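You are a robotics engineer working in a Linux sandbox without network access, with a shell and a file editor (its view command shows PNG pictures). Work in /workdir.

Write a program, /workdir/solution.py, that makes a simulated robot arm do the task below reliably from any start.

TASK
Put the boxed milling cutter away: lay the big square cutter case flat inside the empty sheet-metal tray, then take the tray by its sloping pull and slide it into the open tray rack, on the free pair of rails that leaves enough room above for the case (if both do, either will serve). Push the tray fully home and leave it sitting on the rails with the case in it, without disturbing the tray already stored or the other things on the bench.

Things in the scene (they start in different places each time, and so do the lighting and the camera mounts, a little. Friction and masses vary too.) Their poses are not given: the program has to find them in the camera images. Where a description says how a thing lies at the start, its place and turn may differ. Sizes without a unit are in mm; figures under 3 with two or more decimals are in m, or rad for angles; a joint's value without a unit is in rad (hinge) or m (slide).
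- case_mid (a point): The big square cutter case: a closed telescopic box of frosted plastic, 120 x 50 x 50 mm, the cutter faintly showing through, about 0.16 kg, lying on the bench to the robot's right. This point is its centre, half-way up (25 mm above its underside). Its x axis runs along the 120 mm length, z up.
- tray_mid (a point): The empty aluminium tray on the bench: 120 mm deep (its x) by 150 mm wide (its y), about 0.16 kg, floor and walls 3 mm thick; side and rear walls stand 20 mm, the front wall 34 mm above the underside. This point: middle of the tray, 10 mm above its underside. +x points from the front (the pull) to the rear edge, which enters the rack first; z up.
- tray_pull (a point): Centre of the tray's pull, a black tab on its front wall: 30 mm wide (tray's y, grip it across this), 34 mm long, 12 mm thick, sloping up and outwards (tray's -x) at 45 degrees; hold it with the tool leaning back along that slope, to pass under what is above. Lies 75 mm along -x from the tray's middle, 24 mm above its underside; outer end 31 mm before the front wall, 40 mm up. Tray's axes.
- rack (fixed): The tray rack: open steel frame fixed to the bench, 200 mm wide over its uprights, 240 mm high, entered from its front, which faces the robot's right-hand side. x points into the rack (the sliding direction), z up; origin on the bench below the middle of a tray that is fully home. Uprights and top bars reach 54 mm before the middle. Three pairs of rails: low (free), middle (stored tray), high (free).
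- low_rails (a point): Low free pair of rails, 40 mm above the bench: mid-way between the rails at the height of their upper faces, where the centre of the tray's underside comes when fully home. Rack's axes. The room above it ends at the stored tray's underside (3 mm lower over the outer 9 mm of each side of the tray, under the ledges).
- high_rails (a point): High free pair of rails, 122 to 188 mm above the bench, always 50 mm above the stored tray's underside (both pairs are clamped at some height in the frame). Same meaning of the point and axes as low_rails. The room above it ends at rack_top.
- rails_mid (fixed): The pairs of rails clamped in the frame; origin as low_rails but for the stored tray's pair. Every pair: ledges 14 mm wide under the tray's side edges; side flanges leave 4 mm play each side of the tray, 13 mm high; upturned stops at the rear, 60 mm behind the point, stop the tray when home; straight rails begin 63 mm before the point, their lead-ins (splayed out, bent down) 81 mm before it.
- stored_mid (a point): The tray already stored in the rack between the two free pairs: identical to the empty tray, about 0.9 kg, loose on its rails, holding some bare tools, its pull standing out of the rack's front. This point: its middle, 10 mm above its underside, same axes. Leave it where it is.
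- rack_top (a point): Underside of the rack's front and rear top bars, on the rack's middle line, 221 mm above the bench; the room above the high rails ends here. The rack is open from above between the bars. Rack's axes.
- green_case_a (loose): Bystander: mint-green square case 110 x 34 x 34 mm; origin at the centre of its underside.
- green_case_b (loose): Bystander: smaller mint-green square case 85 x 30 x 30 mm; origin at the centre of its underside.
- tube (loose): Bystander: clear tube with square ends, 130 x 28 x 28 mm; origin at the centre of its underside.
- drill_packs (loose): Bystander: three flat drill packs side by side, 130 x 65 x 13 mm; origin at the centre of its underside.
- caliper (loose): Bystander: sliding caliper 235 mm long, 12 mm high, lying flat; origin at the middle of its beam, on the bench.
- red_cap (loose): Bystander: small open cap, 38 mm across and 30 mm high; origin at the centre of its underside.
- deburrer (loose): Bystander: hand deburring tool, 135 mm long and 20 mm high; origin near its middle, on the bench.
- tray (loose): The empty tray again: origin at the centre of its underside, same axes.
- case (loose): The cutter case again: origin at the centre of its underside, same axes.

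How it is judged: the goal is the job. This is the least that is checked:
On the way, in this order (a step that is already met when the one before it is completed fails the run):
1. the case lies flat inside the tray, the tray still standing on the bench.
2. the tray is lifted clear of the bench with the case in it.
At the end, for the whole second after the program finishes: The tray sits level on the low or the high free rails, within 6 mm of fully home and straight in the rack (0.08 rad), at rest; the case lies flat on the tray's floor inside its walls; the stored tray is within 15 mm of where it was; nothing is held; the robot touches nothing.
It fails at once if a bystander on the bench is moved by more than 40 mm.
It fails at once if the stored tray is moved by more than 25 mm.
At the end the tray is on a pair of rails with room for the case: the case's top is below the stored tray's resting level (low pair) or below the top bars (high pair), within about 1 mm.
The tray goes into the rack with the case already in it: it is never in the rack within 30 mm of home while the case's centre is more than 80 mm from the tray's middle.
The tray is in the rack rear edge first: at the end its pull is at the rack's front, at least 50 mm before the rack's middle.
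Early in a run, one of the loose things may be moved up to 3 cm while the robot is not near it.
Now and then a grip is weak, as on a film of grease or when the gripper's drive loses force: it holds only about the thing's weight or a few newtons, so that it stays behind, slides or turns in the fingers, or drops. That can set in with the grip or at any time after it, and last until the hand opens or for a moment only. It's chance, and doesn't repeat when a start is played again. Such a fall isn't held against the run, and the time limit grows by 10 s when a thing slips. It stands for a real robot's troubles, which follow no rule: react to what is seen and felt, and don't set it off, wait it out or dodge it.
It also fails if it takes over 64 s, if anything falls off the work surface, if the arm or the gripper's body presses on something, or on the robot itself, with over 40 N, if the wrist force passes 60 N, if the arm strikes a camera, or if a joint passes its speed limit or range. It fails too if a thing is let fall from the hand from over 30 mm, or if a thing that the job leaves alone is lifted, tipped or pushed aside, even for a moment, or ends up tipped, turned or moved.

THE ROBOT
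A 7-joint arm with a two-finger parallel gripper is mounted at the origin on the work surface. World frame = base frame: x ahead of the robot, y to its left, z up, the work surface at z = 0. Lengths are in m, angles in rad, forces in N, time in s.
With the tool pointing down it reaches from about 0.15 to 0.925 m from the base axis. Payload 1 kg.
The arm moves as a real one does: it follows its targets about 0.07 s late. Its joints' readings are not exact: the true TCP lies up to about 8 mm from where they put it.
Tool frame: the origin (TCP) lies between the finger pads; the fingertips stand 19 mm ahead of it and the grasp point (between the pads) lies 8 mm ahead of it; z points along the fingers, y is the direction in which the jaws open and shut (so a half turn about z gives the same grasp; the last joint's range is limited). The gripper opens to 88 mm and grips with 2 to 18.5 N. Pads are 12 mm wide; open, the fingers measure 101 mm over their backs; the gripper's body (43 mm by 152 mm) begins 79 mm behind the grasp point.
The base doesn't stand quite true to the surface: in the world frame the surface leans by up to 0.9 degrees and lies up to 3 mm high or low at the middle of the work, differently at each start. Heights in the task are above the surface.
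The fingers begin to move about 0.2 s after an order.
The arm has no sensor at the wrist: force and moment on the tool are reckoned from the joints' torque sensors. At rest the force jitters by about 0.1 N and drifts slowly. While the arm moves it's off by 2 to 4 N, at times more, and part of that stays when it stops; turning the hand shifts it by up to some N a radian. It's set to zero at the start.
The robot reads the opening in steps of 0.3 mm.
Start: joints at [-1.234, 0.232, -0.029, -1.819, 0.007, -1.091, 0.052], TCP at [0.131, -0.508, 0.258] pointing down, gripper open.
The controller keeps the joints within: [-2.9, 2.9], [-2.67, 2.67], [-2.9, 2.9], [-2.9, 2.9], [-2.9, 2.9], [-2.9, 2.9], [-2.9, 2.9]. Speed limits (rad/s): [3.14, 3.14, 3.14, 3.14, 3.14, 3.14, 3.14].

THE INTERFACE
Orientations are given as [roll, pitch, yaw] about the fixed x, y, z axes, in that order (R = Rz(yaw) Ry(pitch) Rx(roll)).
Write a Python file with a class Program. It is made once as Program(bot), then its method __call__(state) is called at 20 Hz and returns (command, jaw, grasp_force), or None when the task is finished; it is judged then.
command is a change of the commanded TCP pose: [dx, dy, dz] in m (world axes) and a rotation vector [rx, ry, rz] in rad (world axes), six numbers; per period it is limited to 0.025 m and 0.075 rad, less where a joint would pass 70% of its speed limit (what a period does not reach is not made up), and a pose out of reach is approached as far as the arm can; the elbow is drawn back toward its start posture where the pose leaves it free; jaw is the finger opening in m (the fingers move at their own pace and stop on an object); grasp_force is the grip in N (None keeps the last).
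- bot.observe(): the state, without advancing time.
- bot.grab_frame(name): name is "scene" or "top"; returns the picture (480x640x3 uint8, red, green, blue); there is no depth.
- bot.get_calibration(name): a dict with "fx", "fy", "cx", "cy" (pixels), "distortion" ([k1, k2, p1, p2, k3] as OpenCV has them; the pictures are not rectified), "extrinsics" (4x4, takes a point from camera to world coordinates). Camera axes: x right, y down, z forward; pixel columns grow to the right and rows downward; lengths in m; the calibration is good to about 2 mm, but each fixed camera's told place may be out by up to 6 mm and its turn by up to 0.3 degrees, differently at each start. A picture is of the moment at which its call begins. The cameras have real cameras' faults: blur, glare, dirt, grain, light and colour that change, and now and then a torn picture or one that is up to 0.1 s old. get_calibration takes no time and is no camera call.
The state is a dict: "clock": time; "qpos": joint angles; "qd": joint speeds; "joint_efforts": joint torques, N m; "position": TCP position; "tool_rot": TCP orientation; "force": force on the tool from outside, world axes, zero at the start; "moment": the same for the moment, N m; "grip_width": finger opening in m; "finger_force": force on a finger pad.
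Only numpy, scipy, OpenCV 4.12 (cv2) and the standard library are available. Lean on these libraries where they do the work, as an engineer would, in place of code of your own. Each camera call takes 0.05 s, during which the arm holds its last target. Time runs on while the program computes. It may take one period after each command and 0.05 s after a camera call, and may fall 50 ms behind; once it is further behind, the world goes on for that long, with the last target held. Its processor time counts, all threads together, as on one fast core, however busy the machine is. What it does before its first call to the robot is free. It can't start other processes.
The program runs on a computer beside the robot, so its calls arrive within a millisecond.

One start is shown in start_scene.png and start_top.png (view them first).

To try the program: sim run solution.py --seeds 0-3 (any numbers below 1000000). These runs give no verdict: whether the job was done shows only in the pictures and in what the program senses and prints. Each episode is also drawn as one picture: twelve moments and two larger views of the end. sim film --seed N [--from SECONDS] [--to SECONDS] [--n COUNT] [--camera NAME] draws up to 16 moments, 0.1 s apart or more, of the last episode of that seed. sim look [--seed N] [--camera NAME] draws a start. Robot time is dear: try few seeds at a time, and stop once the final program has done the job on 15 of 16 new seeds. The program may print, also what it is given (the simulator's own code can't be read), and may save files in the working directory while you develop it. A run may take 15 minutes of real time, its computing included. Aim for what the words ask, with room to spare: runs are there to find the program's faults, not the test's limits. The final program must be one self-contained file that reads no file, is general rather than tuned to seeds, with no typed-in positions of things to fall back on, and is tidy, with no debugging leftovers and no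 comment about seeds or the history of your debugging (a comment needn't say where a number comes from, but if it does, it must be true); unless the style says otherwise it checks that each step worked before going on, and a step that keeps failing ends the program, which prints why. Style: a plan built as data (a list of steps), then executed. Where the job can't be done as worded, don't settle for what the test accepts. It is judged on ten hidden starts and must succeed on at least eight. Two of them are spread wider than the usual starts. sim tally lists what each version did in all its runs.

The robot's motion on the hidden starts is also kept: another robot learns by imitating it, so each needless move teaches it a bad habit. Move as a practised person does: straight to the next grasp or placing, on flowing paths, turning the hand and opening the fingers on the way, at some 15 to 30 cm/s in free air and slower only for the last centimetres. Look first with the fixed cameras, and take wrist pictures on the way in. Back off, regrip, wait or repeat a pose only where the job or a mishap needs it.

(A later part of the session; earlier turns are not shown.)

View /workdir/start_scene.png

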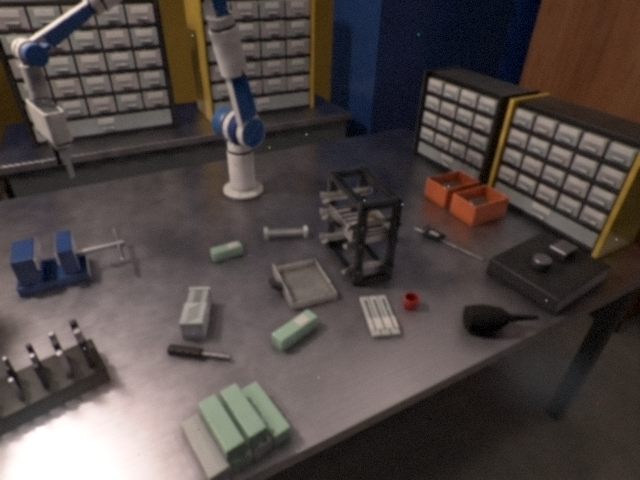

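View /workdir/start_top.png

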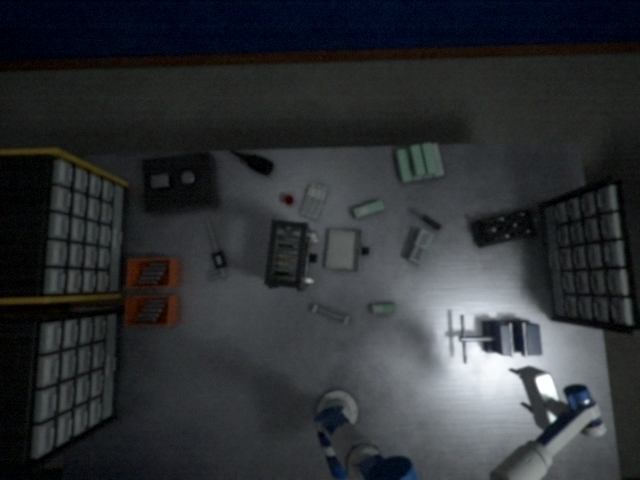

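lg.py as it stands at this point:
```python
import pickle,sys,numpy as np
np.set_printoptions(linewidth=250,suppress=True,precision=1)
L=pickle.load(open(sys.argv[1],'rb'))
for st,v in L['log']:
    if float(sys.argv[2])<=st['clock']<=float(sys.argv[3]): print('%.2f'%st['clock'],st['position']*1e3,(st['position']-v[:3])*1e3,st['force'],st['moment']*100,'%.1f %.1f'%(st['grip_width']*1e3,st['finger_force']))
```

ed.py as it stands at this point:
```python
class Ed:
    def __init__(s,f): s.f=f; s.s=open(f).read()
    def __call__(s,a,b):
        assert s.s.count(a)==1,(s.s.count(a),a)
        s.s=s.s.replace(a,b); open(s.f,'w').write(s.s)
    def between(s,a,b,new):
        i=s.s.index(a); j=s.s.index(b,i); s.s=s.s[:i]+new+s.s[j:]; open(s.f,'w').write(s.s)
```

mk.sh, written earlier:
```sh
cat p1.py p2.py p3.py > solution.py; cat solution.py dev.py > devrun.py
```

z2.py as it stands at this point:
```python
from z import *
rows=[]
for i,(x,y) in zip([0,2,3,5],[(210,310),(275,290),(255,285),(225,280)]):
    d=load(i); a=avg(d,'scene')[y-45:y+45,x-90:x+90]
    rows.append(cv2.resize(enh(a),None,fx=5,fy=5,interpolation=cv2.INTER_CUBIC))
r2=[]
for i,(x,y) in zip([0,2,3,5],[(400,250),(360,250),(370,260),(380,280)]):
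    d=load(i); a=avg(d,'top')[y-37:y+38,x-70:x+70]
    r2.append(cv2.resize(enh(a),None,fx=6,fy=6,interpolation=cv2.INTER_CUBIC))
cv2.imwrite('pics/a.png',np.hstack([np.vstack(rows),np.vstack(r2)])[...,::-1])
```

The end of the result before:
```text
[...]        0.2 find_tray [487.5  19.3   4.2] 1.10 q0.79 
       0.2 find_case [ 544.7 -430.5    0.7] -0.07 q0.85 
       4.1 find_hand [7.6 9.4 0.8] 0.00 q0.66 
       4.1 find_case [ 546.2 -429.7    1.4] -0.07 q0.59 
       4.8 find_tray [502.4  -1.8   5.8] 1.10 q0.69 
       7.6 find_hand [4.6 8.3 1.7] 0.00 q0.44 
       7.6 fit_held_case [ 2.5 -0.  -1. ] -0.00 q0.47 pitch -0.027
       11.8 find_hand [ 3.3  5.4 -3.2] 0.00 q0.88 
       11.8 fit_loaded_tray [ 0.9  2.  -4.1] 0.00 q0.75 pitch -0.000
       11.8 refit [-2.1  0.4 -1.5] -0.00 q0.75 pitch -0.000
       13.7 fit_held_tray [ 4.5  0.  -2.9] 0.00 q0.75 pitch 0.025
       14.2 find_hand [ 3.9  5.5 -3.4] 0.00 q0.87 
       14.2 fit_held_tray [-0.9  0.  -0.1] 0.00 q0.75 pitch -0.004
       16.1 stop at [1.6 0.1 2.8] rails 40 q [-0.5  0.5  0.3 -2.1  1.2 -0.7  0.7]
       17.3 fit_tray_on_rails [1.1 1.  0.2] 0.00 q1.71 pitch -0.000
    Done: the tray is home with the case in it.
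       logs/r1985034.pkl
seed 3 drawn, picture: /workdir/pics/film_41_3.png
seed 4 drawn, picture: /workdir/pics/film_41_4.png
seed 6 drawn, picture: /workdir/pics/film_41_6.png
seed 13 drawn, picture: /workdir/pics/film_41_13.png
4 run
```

```bash
cd /workdir; cat > ends.py <<'E'
import sys,glob,cv2,numpy as np,os
T=[]
for s in sys.argv[1:]:
    f=max(glob.glob(f'pics/film_*_{s}.png'),key=os.path.getmtime); a=cv2.imread(f)
    t=np.hstack([cv2.resize(a[675+140:675+320,150:330],(400,400),interpolation=cv2.INTER_CUBIC),cv2.resize(a[675+115:675+295,850:1030],(400,400),interpolation=cv2.INTER_CUBIC)])
    cv2.putText(t,s,(5,25),0,.9,(0,255,255),2); T.append(t)
if len(T)%2: T.append(T[0]*0)
cv2.imwrite('pics/a.png',np.vstack([np.hstack(T[i:i+2]) for i in range(0,len(T),2)]))
E
python3 ends.py 3 4 6 13; python3 lg.py logs/r1985015.pkl 14.6 17.3
```

View /workdir/pics/a.png

View /workdir/pics/film_41_13.png

```text
14.81 [386.2  46.  183.9] [-0.5 -0.5  0.3] [-0.4 -2.2 -5.8] [-104.    24.    -0.3] 30.0 18.9
14.86 [386.6  46.8 183.6] [-0.9 -1.  -0.1] [-0.4 -2.5 -5.8] [-109.3   24.4    1.6] 30.0 18.9
14.91 [387.7  48.7 183.4] [-0.6 -0.9 -0.3] [-1.2 -2.  -5.5] [-102.7   30.2    0.9] 30.0 18.9
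14.96 [388.8  51.1 183.2] [-0.3 -0.9 -0.5] [-1.1 -1.9 -5.9] [-104.9   29.8    1.3] 30.0 18.9
15.01 [389.8  54.1 183.2] [-0.1 -1.1 -0.5] [-1.7 -2.5 -5.8] [-107.5   33.2    5.2] 30.0 18.9
15.06 [391.1  57.4 183.1] [ 0.2 -1.4 -0.6] [-2.1 -2.9 -5.7] [-108.6   35.     5.9] 30.0 18.9
15.11 [392.6  61.  183.1] [ 0.5 -2.  -0.6] [-1.2 -3.2 -5.8] [-112.6   31.1    1.9] 30.0 18.9
15.16 [394.2  65.1 183.1] [ 0.8 -2.7 -0.6] [-0.6 -3.2 -5.3] [-111.    25.5   -1.2] 30.0 18.9
15.21 [395.5  70.1 183.1] [ 0.8 -2.8 -0.6] [-1.1 -3.2 -4.5] [-109.4   29.3    1.2] 30.0 18.9
15.26 [396.8  75.8 183.2] [ 0.6 -2.6 -0.5] [-0.5 -2.1 -4.4] [-101.9   26.1    0.5] 30.0 18.9
15.31 [398.1  81.8 183.2] [ 0.3 -2.3 -0.5] [-1.1 -1.9 -4.7] [-102.4   29.8    2.7] 30.0 18.9
15.36 [399.5  88.1 183.2] [ 0.1 -2.1 -0.5] [-0.3 -2.6 -4.6] [-106.1   24.     1. ] 30.0 18.9
15.41 [401.2  94.6 183.1] [ 0.  -2.  -0.3] [ 0.1 -3.1 -4.8] [-108.8   21.    -0.6] 30.0 18.9
15.46 [402.9 101.1 182.8] [ 0.  -2.   0.1] [ 0.4 -3.6 -5.6] [-115.3   18.5   -1.5] 30.0 18.9
15.51 [404.7 107.8 182.3] [-0.  -1.9  0.7] [ 0.9 -2.7 -5.8] [-108.8   13.8   -1.6] 30.0 18.9
15.56 [406.4 114.5 181.3] [-0.1 -1.9  0.9] [ 0.5 -3.5 -5.5] [-114.6   17.2   -2.2] 30.0 18.9
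15.61 [408.1 121.3 180.1] [-0.2 -1.9  0.7] [-0.3 -2.3 -4.3] [-98.9  17.7   0.3] 30.0 18.9
15.66 [409.7 128.2 179.2] [-0.5 -1.7  0.5] [ 1.2 -2.4 -2.4] [-69.4 -10.2 -10.1] 30.0 18.8
15.71 [411.4 134.9 178.6] [-0.6 -1.7  0.1] [ 2.5 -2.8 -2.4] [-54.9 -32.8 -22.5] 30.0 18.8
15.76 [413.2 141.4 178.5] [-0.5 -1.8  0. ] [ 3.1 -2.8 -2.4] [-49.8 -36.5 -17.9] 30.0 18.8
15.81 [415.  147.8 178.5] [-0.5 -1.8  0.1] [ 2.3 -3.4 -0.7] [-49.6 -31.2 -13.8] 30.0 18.8
15.86 [416.8 154.1 178.5] [-0.4 -1.7  0.1] [ 1.5 -3.2 -1.8] [-50.2 -27.9 -11.7] 30.0 18.8
15.91 [418.5 160.2 178.5] [-0.3 -1.6  0.1] [ 1.1 -3.5 -1.3] [-48.  -25.7 -11.2] 30.0 18.8
15.96 [420.1 166.  178.5] [-0.2 -1.5  0. ] [ 1.2 -3.5 -0.1] [-43.9 -27.5 -11.6] 30.0 18.8
16.01 [421.6 171.4 178.4] [-0.2 -1.3  0.1] [ 1.1 -3.8 -1.2] [-45.5 -28.8  -9.5] 30.0 18.8
16.06 [423.  176.5 178.3] [-0.1 -1.2  0.1] [ 0.5 -3.7 -1.9] [-46.2 -21.6 -10.2] 30.0 18.8
16.11 [424.3 181.1 178. ] [-0.  -1.1  0. ] [ 0.2 -3.7 -1.9] [-47.2 -21.8  -9.7] 30.0 18.7
16.16 [425.4 185.3 177.7] [-0.  -1.1 -0. ] [-0.  -3.8 -1.8] [-49.5 -19.7 -11. ] 30.0 18.7
16.21 [426.5 189.3 177.4] [-0.  -1.  -0.1] [-0.  -3.9 -1.4] [-49.6 -21.7 -12.2] 30.0 18.7
16.26 [427.5 193.1 177.1] [ 0.  -0.8 -0.1] [-0.3 -3.3 -0.7] [-43.7 -17.5 -16.3] 30.0 18.7
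16.31 [428.5 196.6 176.9] [ 0.1 -0.3 -0.1] [ 0.7 -3.8 -0.9] [-48.7 -30.8 -28. ] 30.0 18.7
16.36 [429.3 199.5 176.9] [0.3 0.1 0. ] [ 0.8 -3.8 -1.3] [-52.4 -29.2 -30.9] 30.0 18.7
16.41 [429.8 201.6 176.7] [0.3 0.3 0. ] [ 0.4 -4.  -1. ] [-52.7 -28.4 -31.7] 30.0 18.7
16.46 [430.2 202.9 176.6] [ 0.3  0.3 -0.1] [ 0.1 -4.2 -0.6] [-50.  -27.5 -26.9] 30.0 18.7
16.51 [430.4 204.  176.5] [ 0.3  0.1 -0.2] [-0.1 -4.1 -0.7] [-48.7 -25.  -22.4] 30.0 18.7
16.56 [430.7 205.1 176.5] [ 0.2 -0.1 -0.2] [-0.4 -4.  -0.9] [-46.7 -26.5 -20. ] 30.0 18.7
16.61 [431.  206.3 176.5] [ 0.1 -0.2 -0.2] [-0.4 -3.5 -1. ] [-42.3 -26.1 -20. ] 30.0 18.7
16.66 [431.4 207.5 176.5] [ 0.1 -0.2 -0.2] [-0.9 -3.8 -0.8] [-42.6 -23.8 -16. ] 30.0 18.7
16.71 [431.6 208.6 176.5] [-0.  -0.4 -0.3] [-3.2 -7.   1.1] [-62.4 -13.6  -6.2] 30.0 18.8
16.76 [431.5 208.8 176.1] [-0.4 -1.4 -0.6] [-5.2 -9.2  2.8] [-71.   -2.2   4.8] 30.0 18.9
16.81 [431.5 208.8 176. ] [-0.7 -2.4 -0.9] [ -7.8 -13.2   7.1] [-61.4  17.8  28.9] 30.0 18.8
16.86 [431.5 208.8 176. ] [-1.  -3.4 -1.4] [ -8.7 -13.9   7.7] [-61.2  24.1  43.5] 30.0 18.8
16.91 [431.5 208.8 176. ] [-0.9 -3.2 -1.4] [ -7.9 -11.9   6.1] [-59.9  20.4  45.7] 30.0 18.8
16.96 [431.5 208.8 176. ] [-0.8 -2.7 -1.4] [-6.2 -9.7  3.2] [-67.4   8.5  29.9] 30.0 18.8
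17.01 [431.5 208.8 176. ] [-0.7 -2.2 -1.4] [-4.7 -8.1  1.1] [-78.4  -1.7  17.3] 30.0 18.8
17.06 [431.4 209.3 176.1] [-0.7 -1.5 -1.3] [-2.8 -6.6 -0.8] [-89.1  33.2  11.4] 33.9 2.1
17.11 [431.1 209.4 175.9] [-1.  -1.4 -1.6] [-3.1 -7.  -0.7] [-94.6  39.3  15.5] 41.3 2.3
17.16 [430.9 209.5 175.7] [-1.2 -1.3 -1.7] [-3.5 -7.3 -0.5] [-99.3  42.6  18.1] 45.7 2.7
17.21 [430.8 209.6 175.7] [-1.3 -1.3 -1.7] [-3.3 -6.9 -1.1] [-99.3  44.5  19. ] 47.2 2.5
17.26 [430.4 209.5 175.9] [-1.5 -0.7 -2.2] [-2.1 -4.8 -2.7] [-94.6  37.1   9.1] 47.8 1.5
```

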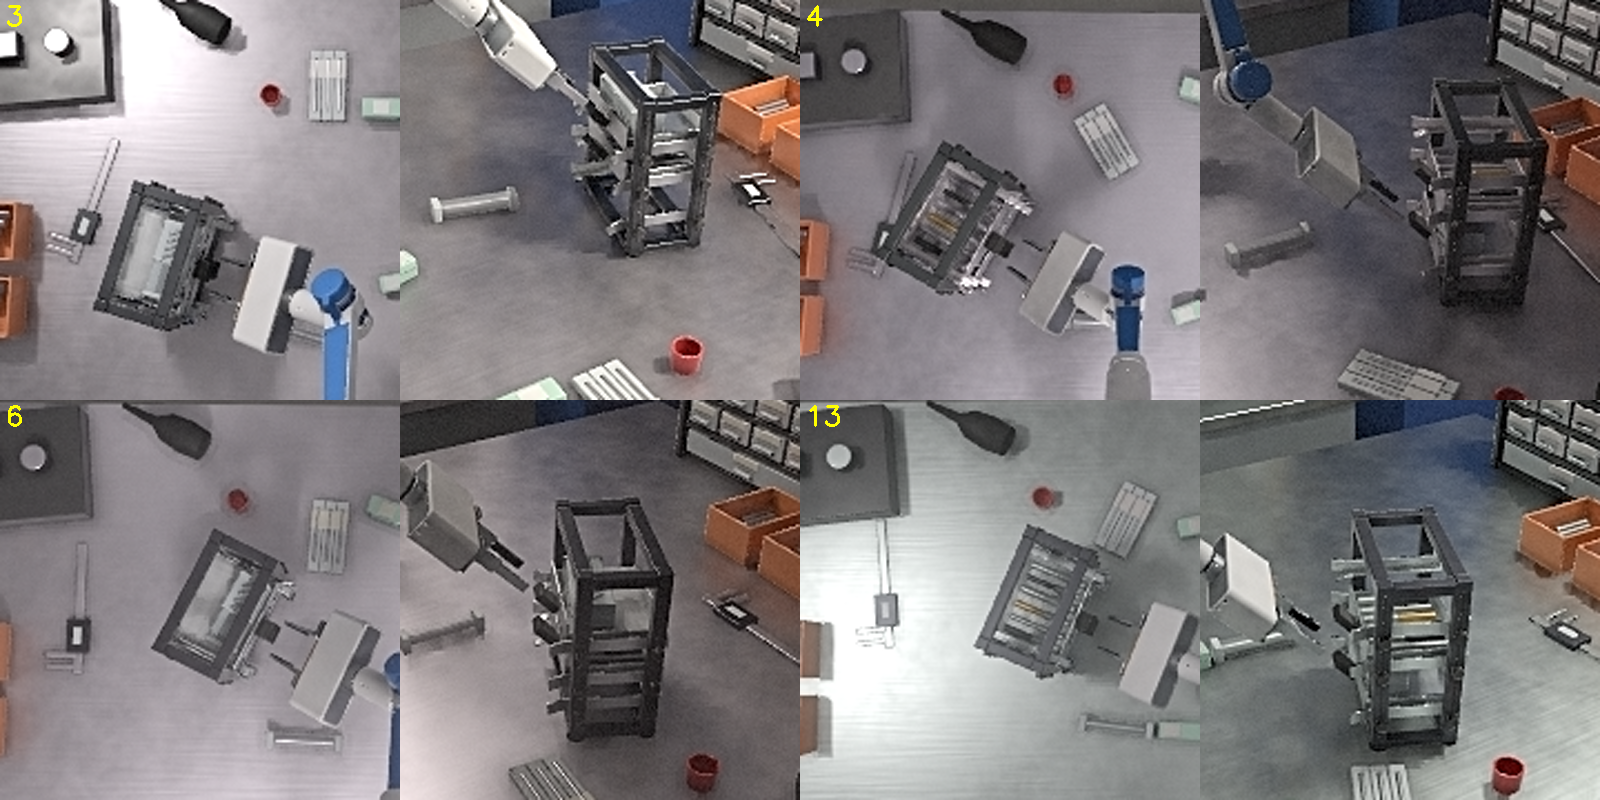

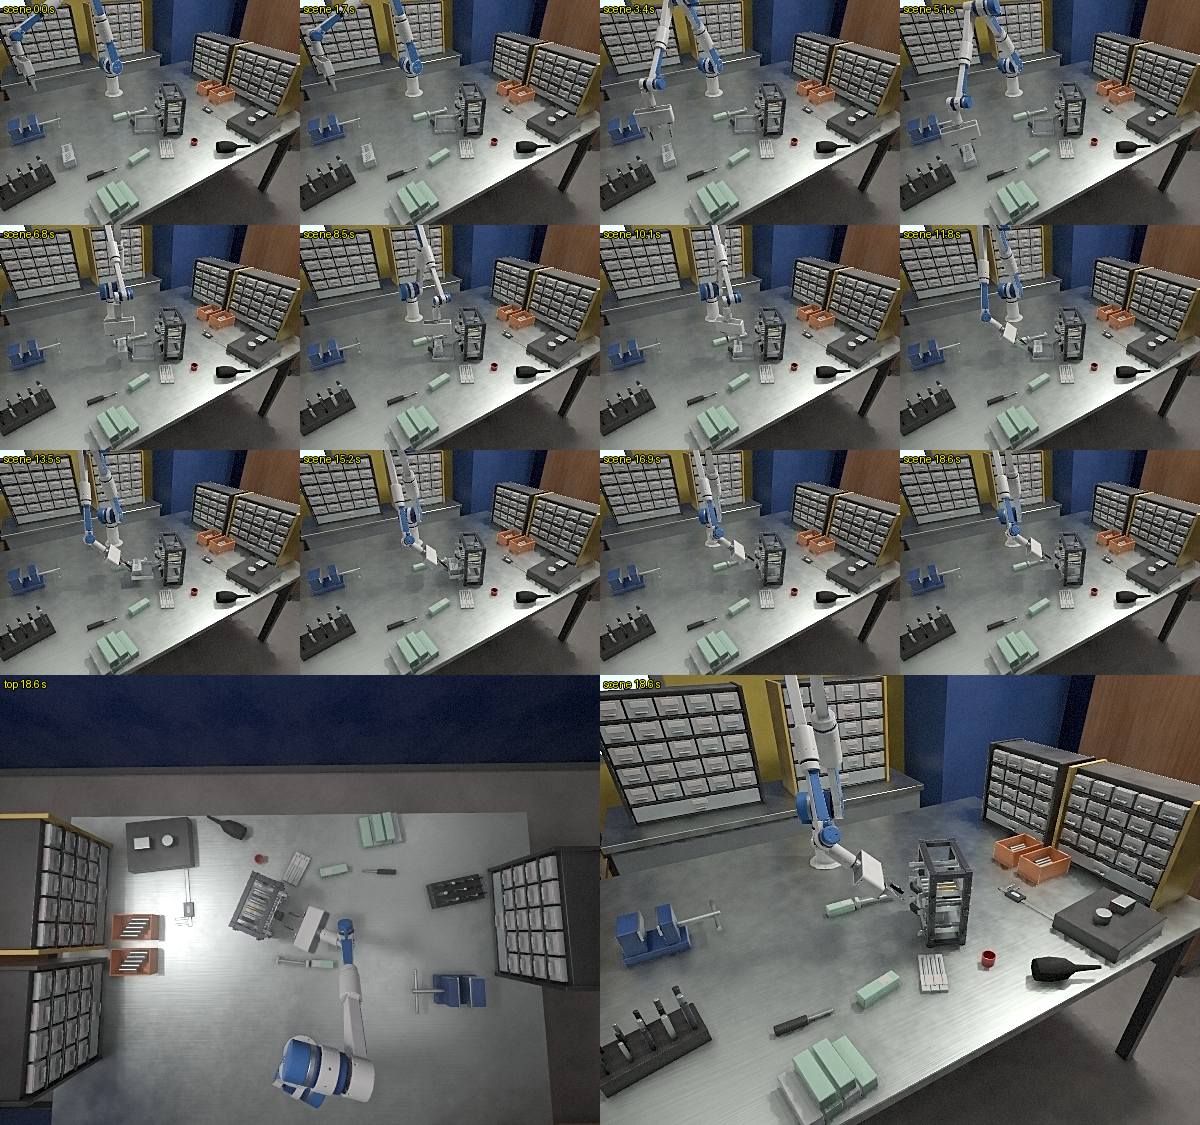

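```bash
cd /workdir; export OMP_NUM_THREADS=1 OPENBLAS_NUM_THREADS=1
python3 - <<'E'
from ed import Ed
R=Ed('p1.py')
R("""passes=1)
        return Found(place(f.params)[0][1], f.quality)

    def fit_held_case""","""passes=1)
        trust = 1.0 if abs(f.params[2]) > 0.09 else 0.4      # small readings are partly noise
        return Found(place(trust * f.params)[0][1], f.quality)

    def fit_held_case""")
R=Ed('p3.py')
R("self.grip = None                # the held tray's pose in the hand","self.grip = None                # the held tray's pose in the hand, as last seen\n        self.firm_grip = None           # the same, if it has not slipped")
R("self.grip = self.grip * Pose(PULL, turn","self.grip = self.firm_grip = self.grip * Pose(PULL, turn")
R("fit_held_tray(hand * self.grip,","fit_held_tray(hand * self.firm_grip,")
R("[0] > -6 * MM, \"the tray is not fully","[0] > -9 * MM, \"the tray is not fully")
R("""        swing = arm.to(self.at_pull(PULL_STANDOFF + 40 * MM))
        approach = self.tray.R @ DOWN_THE_PULL * 40 * MM
        arm.by(approach, duration=0.8, delay=max(0.0, swing - 0.7))
""","""        distance = np.linalg.norm((self.at_pull(PULL_STANDOFF) - arm.goal)[:3])
        run_in = 40 * MM if distance > 25 * MM else 0.0
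        swing = arm.to(self.at_pull(PULL_STANDOFF + run_in))
        if run_in:
            arm.by(self.tray.R @ DOWN_THE_PULL * run_in, duration=0.8, delay=max(0.0, swing - 0.7))
""")
R("""            arm.by(-0.1 * self.rack.R[:, 0], delay=0.6 * lift)""","""            if not self.tray_is_in_view():
                arm.by(-0.12 * self.rack.R[:, 0], delay=0.6 * lift)""")
R("""                     eyes.find_case(others, WORK""","""                     eyes.find_case(others, around(self.arm.hand.p, 0.14), self.tray.p[2], count=3),
                     eyes.find_case(others, WORK""")
E
sh mk.sh; sim run devrun.py --seeds 100-107 > o1.txt 2>&1; grep -v "drawn" o1.txt | cut -c1-150; python3 ends.py $(seq 100 107)
```

View /workdir/pics/a.png

```text
seed 100: stopped at 11.72 s: the force at the wrist passed 60 N (11.72 s, 2.73 s of it while the program computed)
  peaks (forces smoothed over 0.04 s; joint_speed as a share of its limit): {'wrist_N': 60.22, 'joint_speed': 0.42}
  printed:
       0.2 find_rack [571.1 144.6   0. ] 1.06 q0.51 h 122
       0.2 find_tray [595.7 -88.    2.1] 1.26 q0.74 
       0.2 find_case [ 462.7 -278.2   -2.8] -0.01 q0.56 
       3.9 find_hand [ 0.1 -3.4 -2.8] 0.00 q0.25 
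       3.9 find_case [ 462.3 -276.4   -4.6] -0.04 q0.29 
    3.9 s, reach for the case: the case is no longer there
       4.8 find_tray [582.  -82.4   8.1] 1.19 q0.71 
       5.1 find_case [594.8 -22.7   8.2] -0.20 q0.35 
       5.1 find_case [ 381.9 -301.6    3. ] -0.14 q0.45 
       5.1 find_case [ 782.9 -132.5   -6.3] 1.25 q0.56 
       7.9 find_hand [10.6 10.9  0.7] 0.00 q0.42 
       7.9 find_case [ 764.3 -131.6   -0.4] -0.25 q0.25 
    7.9 s, reach for the case: the case is no longer there
       8.8 find_tray [582.1 -85.4   6.8] 1.18 q0.67 
       9.1 find_case [593.8 -24.1   8.1] -0.31 q0.60 
       9.1 find_case [ 775.4 -154.5   -6.7] 1.26 q0.41 
       9.1 find_case [ 462.7 -279.7   -7.6] -0.01 q0.53 
       11.5 find_hand [ 4.9 12.5 -1.2] 0.00 q0.43 
       11.5 find_case [614.9 -80.4  10.7] 1.27 q0.44 
    11.5 s, reach for the case: the case is no longer there
seed 101: ran (18.82 s, 1.88 s of it while the program computed)
  peaks (forces smoothed over 0.04 s; joint_speed as a share of its limit): {'wrist_N': 11.92, 'joint_speed': 0.17}
  printed:
       0.2 find_rack [468.7 265.7   0. ] 1.32 q0.70 h 128
       0.2 find_tray [556.6 -66.8   2.2] 1.43 q1.01 
       0.2 find_case [ 395.7 -276.8    1.4] -0.26 q0.81 
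       3.7 find_hand [7.4 3.6 6. ] 0.00 q0.46 
       3.7 find_case [ 395.6 -278.2    1.7] -0.26 q0.64 
       4.5 find_tray [556.1 -67.7   2.2] 1.43 q0.91 
       6.5 find_hand [1.1 6.  3.4] 0.00 q0.56 
       6.5 fit_held_case [-0.4  0.   0.7] 0.00 q0.40 pitch -0.016
       10.5 find_hand [1.6 4.1 1. ] 0.00 q0.76 
       10.5 fit_loaded_tray [-0.4 -0.9 -0.1] -0.01 q0.89 pitch -0.000
       10.6 refit [-2.5 -0.9 -0.6] 0.02 q0.85 pitch -0.000
       12.5 fit_held_tray [ 4.6 -0.   2.7] 0.00 q0.88 pitch 0.124
       14.2 find_hand [-1.2  2.9  1.8] 0.00 q0.84 
       14.2 fit_held_tray [3.6 0.  3.9] 0.00 q0.81 pitch 0.136
       16.3 stop at [ 1.7 -0.3  2.5] rails 40 q [-0.3  0.6  0.3 -2.3  1.5 -0.8  0.4]
       17.5 fit_tray_on_rails [ 1.6 -1.6 -0.9] 0.01 q1.01 pitch -0.000
    Done: the tray is home with the case in it.
       logs/r1992381.pkl
seed 102: ran (17.72 s, 1.67 s of it while the program computed)
  peaks (forces smoothed over 0.04 s; joint_speed as a share of its limit): {'wrist_N': 40.0, 'joint_speed': 0.28}
  printed:
       0.2 find_rack [602.6 139.7   0. ] 1.17 q0.64 h 131
       0.2 find_tray [ 479.9 -110.7   -5.1] 1.34 q0.94 
       0.2 find_case [ 518.1 -273.6   -5.1] 0.24 q0.79 
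       4.1 find_hand [10.3 10.6  0.3] 0.00 q0.44 
       4.1 find_case [ 522.1 -272.4   -0.8] 0.13 q0.43 
       4.8 find_tray [ 480.4 -112.    -5.9] 1.34 q0.74 
       6.5 find_hand [11.7  5.8  4.3] 0.00 q0.50 
       6.5 fit_held_case [-3.2 -0.   0.8] -0.00 q0.43 pitch 0.002
    7.0 s, lay the case in the tray: the case caught on the tray's wall
       8.4 find_tray [ 474.8 -221.    -8.6] 0.72 q0.42 
       9.6 find_hand [11.5  5.4  4.3] 0.00 q0.49 
       9.6 fit_held_case [1.9 0.  1. ] -0.00 q0.40 pitch -0.040
    10.1 s, lay the case in the tray: the case caught on the tray's wall
       11.5 find_tray [ 468.  -220.1   -5.6] 0.55 q0.34 
       12.8 find_hand [11.7  5.2  4.6] 0.00 q0.50 
       12.8 fit_held_case [ 3.4 -0.   0.9] 0.00 q0.43 pitch -0.018
    13.3 s, lay the case in the tray: the case caught on the tray's wall
       14.6 find_tray [ 467.2 -220.9   -9. ] 0.55 q0.32 
       15.9 find_hand [11.7  5.3  4.5] 0.00 q0.49 
       15.9 fit_held_case [ 3.5 -0.   2.3] 0.00 q0.45 pitch -0.029
    16.4 s, lay the case in the tray: the case caught on the tray's wall
    Giving up: 'lay the case in the tray' keeps failing.
       logs/r1992828.pkl
seed 103: ran (32.44 s, 3.34 s of it while the program computed)
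  peaks (forces smoothed over 0.04 s; joint_speed as a share of its limit): {'wrist_N': 22.89, 'joint_speed': 0.4}
  printed:
       0.2 find_rack [469.6 183.8   0. ] 1.44 q0.54 h 93
       0.2 find_tray [455.4   9.1  -5.5] 1.32 q0.84 
       0.2 find_case [ 410.3 -254.3   17.3] 0.08 q0.65 
       3.7 find_hand [ 4.5 -0.2  4.2] 0.00 q0.34 
       3.7 find_case [ 406.8 -250.4   14. ] 0.08 q0.59 
       4.4 find_tray [469.8  28.2  -6.1] 1.33 q0.90 
    5.7 s, grip the case: the fingers missed it
       7.2 find_tray [469.8  28.   -6.9] 1.32 q0.92 
       7.4 find_case [394.7  -6.8   1.1] 1.39 q0.41 
       7.4 find_case [ 315.1 -244.7  -15.1] -0.25 q0.47 
       7.4 find_case [ 695.2 -232.7   -0.7] -1.61 q0.53 
       10.0 find_hand [-0.5  3.3 -2.8] 0.00 q0.56 
       10.0 find_case [ 629.4 -212.     4.8] -0.13 q0.41 
    10.0 s, reach for the case: the case is no longer there
       10.9 find_tray [469.8  28.1  -6.9] 1.32 q0.92 
       11.1 find_case [386.7  50.9   1.1] 1.40 q0.50 
       11.1 find_case [ 592.4 -186.2   -6.6] -0.06 q0.33 
       11.1 find_case [ 394.8 -255.1   -4.1] -0.03 q0.64 
       13.6 find_hand [ 3.  15.6  3. ] 0.00 q0.44 
       13.6 find_case [ 387.7 -267.9   -6.3] -0.10 q0.57 
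       14.4 find_tray [469.9  27.6  -6.5] 1.33 q0.89 
       16.6 find_hand [-3.   4.2  0.7] 0.00 q0.54 
       16.6 fit_held_case [-5.4 -0.   7. ] 0.00 q0.45 pitch 0.012
       20.4 find_hand [ -1.7  12.4 -12.3] 0.00 q0.51 
       20.4 fit_loaded_tray [ 3.9 -0.3  0.6] 0.00 q0.75 pitch -0.000
       20.5 refit [ -2.  -11.5   0.5] 0.06 q0.62 pitch -0.000
       22.5 fit_held_tray [ 0.5 -0.  -0.4] 0.00 q0.84 pitch 0.027
       23.7 find_hand [ -2.2  11.8 -13.9] 0.00 q0.64 
       23.7 fit_held_tray [ 1.4  0.  -3.1] 0.00 q0.81 pitch -0.019
    26.1 s, slide the tray home: the tray met no stop
       27.4 find_tray [ 246.  -495.9  -11.6] 1.60 q0.33 
       27.4 fit_tray_on_rails [-2.5  0.2 -3.1] -0.00 q0.83 pitch -0.000
       28.1 find_hand [ -3.2  13.3 -16.6] 0.00 q0.82 
       28.1 fit_loaded_tray [-0.7 -0.3 -0.4] -0.00 q0.77 pitch -0.000
       29.9 stop at [ 6.1 -1.7 -3.4] rails 143 q [-0.3  0.3  0.1 -2.1  0.9 -1.   0.9]
       31.1 fit_tray_on_rails [-2.  -3.  -1.7] -0.02 q0.75 pitch -0.000
    Done: the tray is home with the case in it.
       logs/r1994827.pkl
seed 104: ran (17.07 s, 3.48 s of it while the program computed)
  peaks (forces smoothed over 0.04 s; joint_speed as a share of its limit): {'wrist_N': 0.45, 'joint_speed': 0.18}
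  printed:
       0.2 find_rack [513.6 226.    0. ] 1.11 q0.61 h 120
       0.2 find_tray [531.7  11.1  -6.3] 1.52 q0.93 
       0.2 find_case [ 376.3 -296.8   -3.8] 0.16 q0.69 
       3.7 find_hand [-1.8  6.7 -0.2] 0.00 q0.47 
       3.7 find_case [ 386.8 -301.4    3.1] 0.02 q0.33 
    3.7 s, reach for the case: the case is no longer there
       4.5 find_tray [523.3 -11.2  -8. ] 1.52 q0.86 
       4.8 find_case [597.  -25.3 -13.1] -1.61 q0.33 
       4.8 find_case [ 276.1 -322.1   -6.6] -0.20 q0.42 
       4.8 find_case [710.5  61.4 -12.2] 0.33 q0.50 
       7.7 find_hand [-6.3  9.3 -3.4] 0.00 q0.50 
       7.7 find_case [763.6 102.2 -10.9] 0.33 q0.25 
    7.7 s, reach for the case: the case is no longer there
       8.5 find_tray [525.7  -9.4  -6.2] 1.50 q0.87 
       8.8 find_case [544.2 -62.5  -1. ] -0.01 q0.35 
       8.8 find_case [751.4  24.5  -8.3] 0.35 q0.35 
       8.8 find_case [ 376.9 -296.6   -3.1] 0.16 q0.66 
       11.7 find_hand [-8.2  4.9 -2.8] 0.00 q0.49 
       11.7 find_case [ 315.6 -308.4   -5.9] 0.14 q0.34 
    11.7 s, reach for the case: the case is no longer there
       12.5 find_tray [523.3 -10.9  -7.9] 1.52 q0.84 
       12.7 find_case [596.7 -25.1 -13.2] -1.60 q0.33 
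       12.7 find_case [ 387.  -293.8  -10. ] 0.11 q0.35 
       12.7 find_case [710.6  61.1 -12. ] 0.33 q0.49 
       15.7 find_hand [-6.5  8.1 -3.1] 0.00 q0.49 
       15.7 find_case [774.7 108.7 -17.1] 0.25 q0.23 
    15.7 s, reach for the case: the case is no longer there
    Giving up: 'reach for the case' keeps failing.
       logs/r1994605.pkl
seed 105: ran (19.42 s, 1.88 s of it while the program computed)
  peaks (forces smoothed over 0.04 s; joint_speed as a share of its limit): {'wrist_N': 13.66, 'joint_speed': 0.32}
  printed:
       0.2 find_rack [557.5 348.2   0. ] 1.27 q0.57 h 129
       0.2 find_tray [ 552.7 -153.    -1.5] 1.25 q0.87 
       0.2 find_case [ 567.  -428.2   -2.2] 0.29 q0.83 
       4.3 find_hand [ 9.6 13.7 -2.9] 0.00 q0.79 
       4.3 find_case [ 567.1 -428.5   -2.1] 0.28 q0.49 
       5.0 find_tray [ 548.3 -169.7   -2. ] 1.25 q0.80 
       7.0 find_hand [ 7.8 13.4 -2. ] 0.00 q0.72 
       7.0 fit_held_case [ 2.7  0.  -0.7] -0.00 q0.59 pitch -0.006
       10.9 find_hand [ 8.9 10.8 -7.5] 0.00 q0.93 
       10.9 fit_loaded_tray [ 1.7 -0.3 -0.3] 0.00 q0.84 pitch -0.000
       11.0 refit [-1.5 -2.2  0.8] 0.00 q0.92 pitch -0.000
       12.8 fit_held_tray [1.4 0.  0.9] 0.00 q0.81 pitch -0.006
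       14.9 find_hand [ 8.4 13.  -4.2] 0.00 q0.91 
       14.9 fit_held_tray [ 1.6  0.  -0.3] 0.00 q0.76 pitch -0.008
       16.9 stop at [ 0.7 -1.2 -0.7] rails 40 q [-0.1  0.5  0.4 -2.1  1.4 -0.5  0.8]
       18.1 fit_tray_on_rails [-0.1  2.5 -0.7] -0.01 q1.14 pitch -0.000
    Done: the tray is home with the case in it.
       logs/r1995240.pkl
seed 106: ran (22.83 s, 2.03 s of it while the program computed)
  peaks (forces smoothed over 0.04 s; joint_speed as a share of its limit): {'wrist_N': 30.68, 'joint_speed': 0.46}
  printed:
       0.2 find_rack [497.2 261.7   0. ] 1.49 q0.61 h 95
       0.2 find_tray [556.1 -93.2  -6.8] 0.70 q0.80 
       0.2 find_case [ 484.4 -350.    -7.4] 0.38 q0.88 
       4.1 find_hand [ 2.3  1.7 -1.6] 0.00 q0.55 
       4.1 find_case [ 483.8 -350.    -8.3] 0.41 q0.55 
       4.8 find_tray [557.  -94.1  -4.9] 0.70 q0.73 
       7.2 find_hand [ 0.6  1.9 -0.3] 0.00 q0.52 
       7.2 fit_held_case [0.8 0.  1.9] 0.00 q0.24 pitch -0.005
    7.9 s, lay the case in the tray: the case caught on the tray's wall
       9.3 find_tray [ 561.1 -116.3   -5.7] 0.71 q0.52 
       10.5 find_hand [ 0.3  1.2 -0.5] 0.00 q0.45 
       10.5 fit_held_case [4. 0. 1.] 0.00 q0.26 pitch -0.034
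       14.6 find_hand [-1.   0.1 -3.8] 0.00 q0.84 
       14.6 fit_loaded_tray [-1.6  0.9  0.6] -0.01 q0.81 pitch -0.000
       14.7 refit [-5.8 -0.1  1.1] -0.00 q0.78 pitch -0.000
       16.5 fit_held_tray [ 1.6 -0.   0.7] 0.00 q0.79 pitch -0.012
       18.2 find_hand [-1.1  0.8 -2.1] 0.00 q0.88 
       18.2 fit_held_tray [ 1.4 -0.  -0.3] 0.00 q0.72 pitch -0.013
       20.3 stop at [ 1.8 -1.  -0. ] rails 145 q [-0.2  0.3  0.3 -2.1  1.  -0.9  1. ]
       21.5 fit_tray_on_rails [-6.3 -0.2  3.4] -0.00 q0.92 pitch -0.000
    Done: the tray is home with the case in it.
       logs/r1995958.pkl
seed 107: ran (19.04 s, 1.64 s of it while the program computed)
  peaks (forces smoothed over 0.04 s; joint_speed as a share of its limit): {'wrist_N': 11.0, 'joint_speed': 0.23}
  printed:
       0.2 find_rack [472.6 303.2   0. ] 1.13 q0.64 h 107
       0.2 find_tray [543.6 -48.1  -1.9] 1.82 q0.94 
       0.2 find_case [ 408.8 -420.7    0.2] -0.36 q0.94 
       3.4 find_hand [ 2.9 -0.  -2.8] 0.00 q0.58 
       3.4 find_case [ 408.  -420.1   -0. ] -0.36 q0.78 
       4.1 find_tray [543.4 -48.1  -2.6] 1.81 q0.90 
       6.7 find_hand [-1.1  2.7 -2.4] 0.00 q0.44 
       6.7 fit_held_case [-1.5  0.   1. ] 0.00 q0.46 pitch 0.002
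       10.7 find_hand [ 0.  -2.4  0.3] 0.00 q0.77 
       10.7 fit_loaded_tray [-1.1 -1.2 -0. ] -0.00 q0.85 pitch -0.000
       10.7 refit [-0.3 -0.1  0.3] -0.01 q0.66 pitch -0.000
       12.6 fit_held_tray [ 1.3 -0.  -0.5] 0.00 q0.77 pitch -0.015
       14.6 find_hand [ 1.3 -4.4  1.8] 0.00 q0.72 
       14.6 fit_held_tray [ 1.4  0.  -0.2] 0.00 q0.87 pitch -0.025
       16.5 stop at [ 1.7 -0.4 -0.5] rails 157 q [ 0.   0.2  0.2 -2.3  1.3 -0.6  1.1]
       17.7 fit_tray_on_rails [-3.5 -1.6  0.7] 0.01 q0.98 pitch -0.000
    Done: the tray is home with the case in it.
       logs/r1997070.pkl
8 run
```

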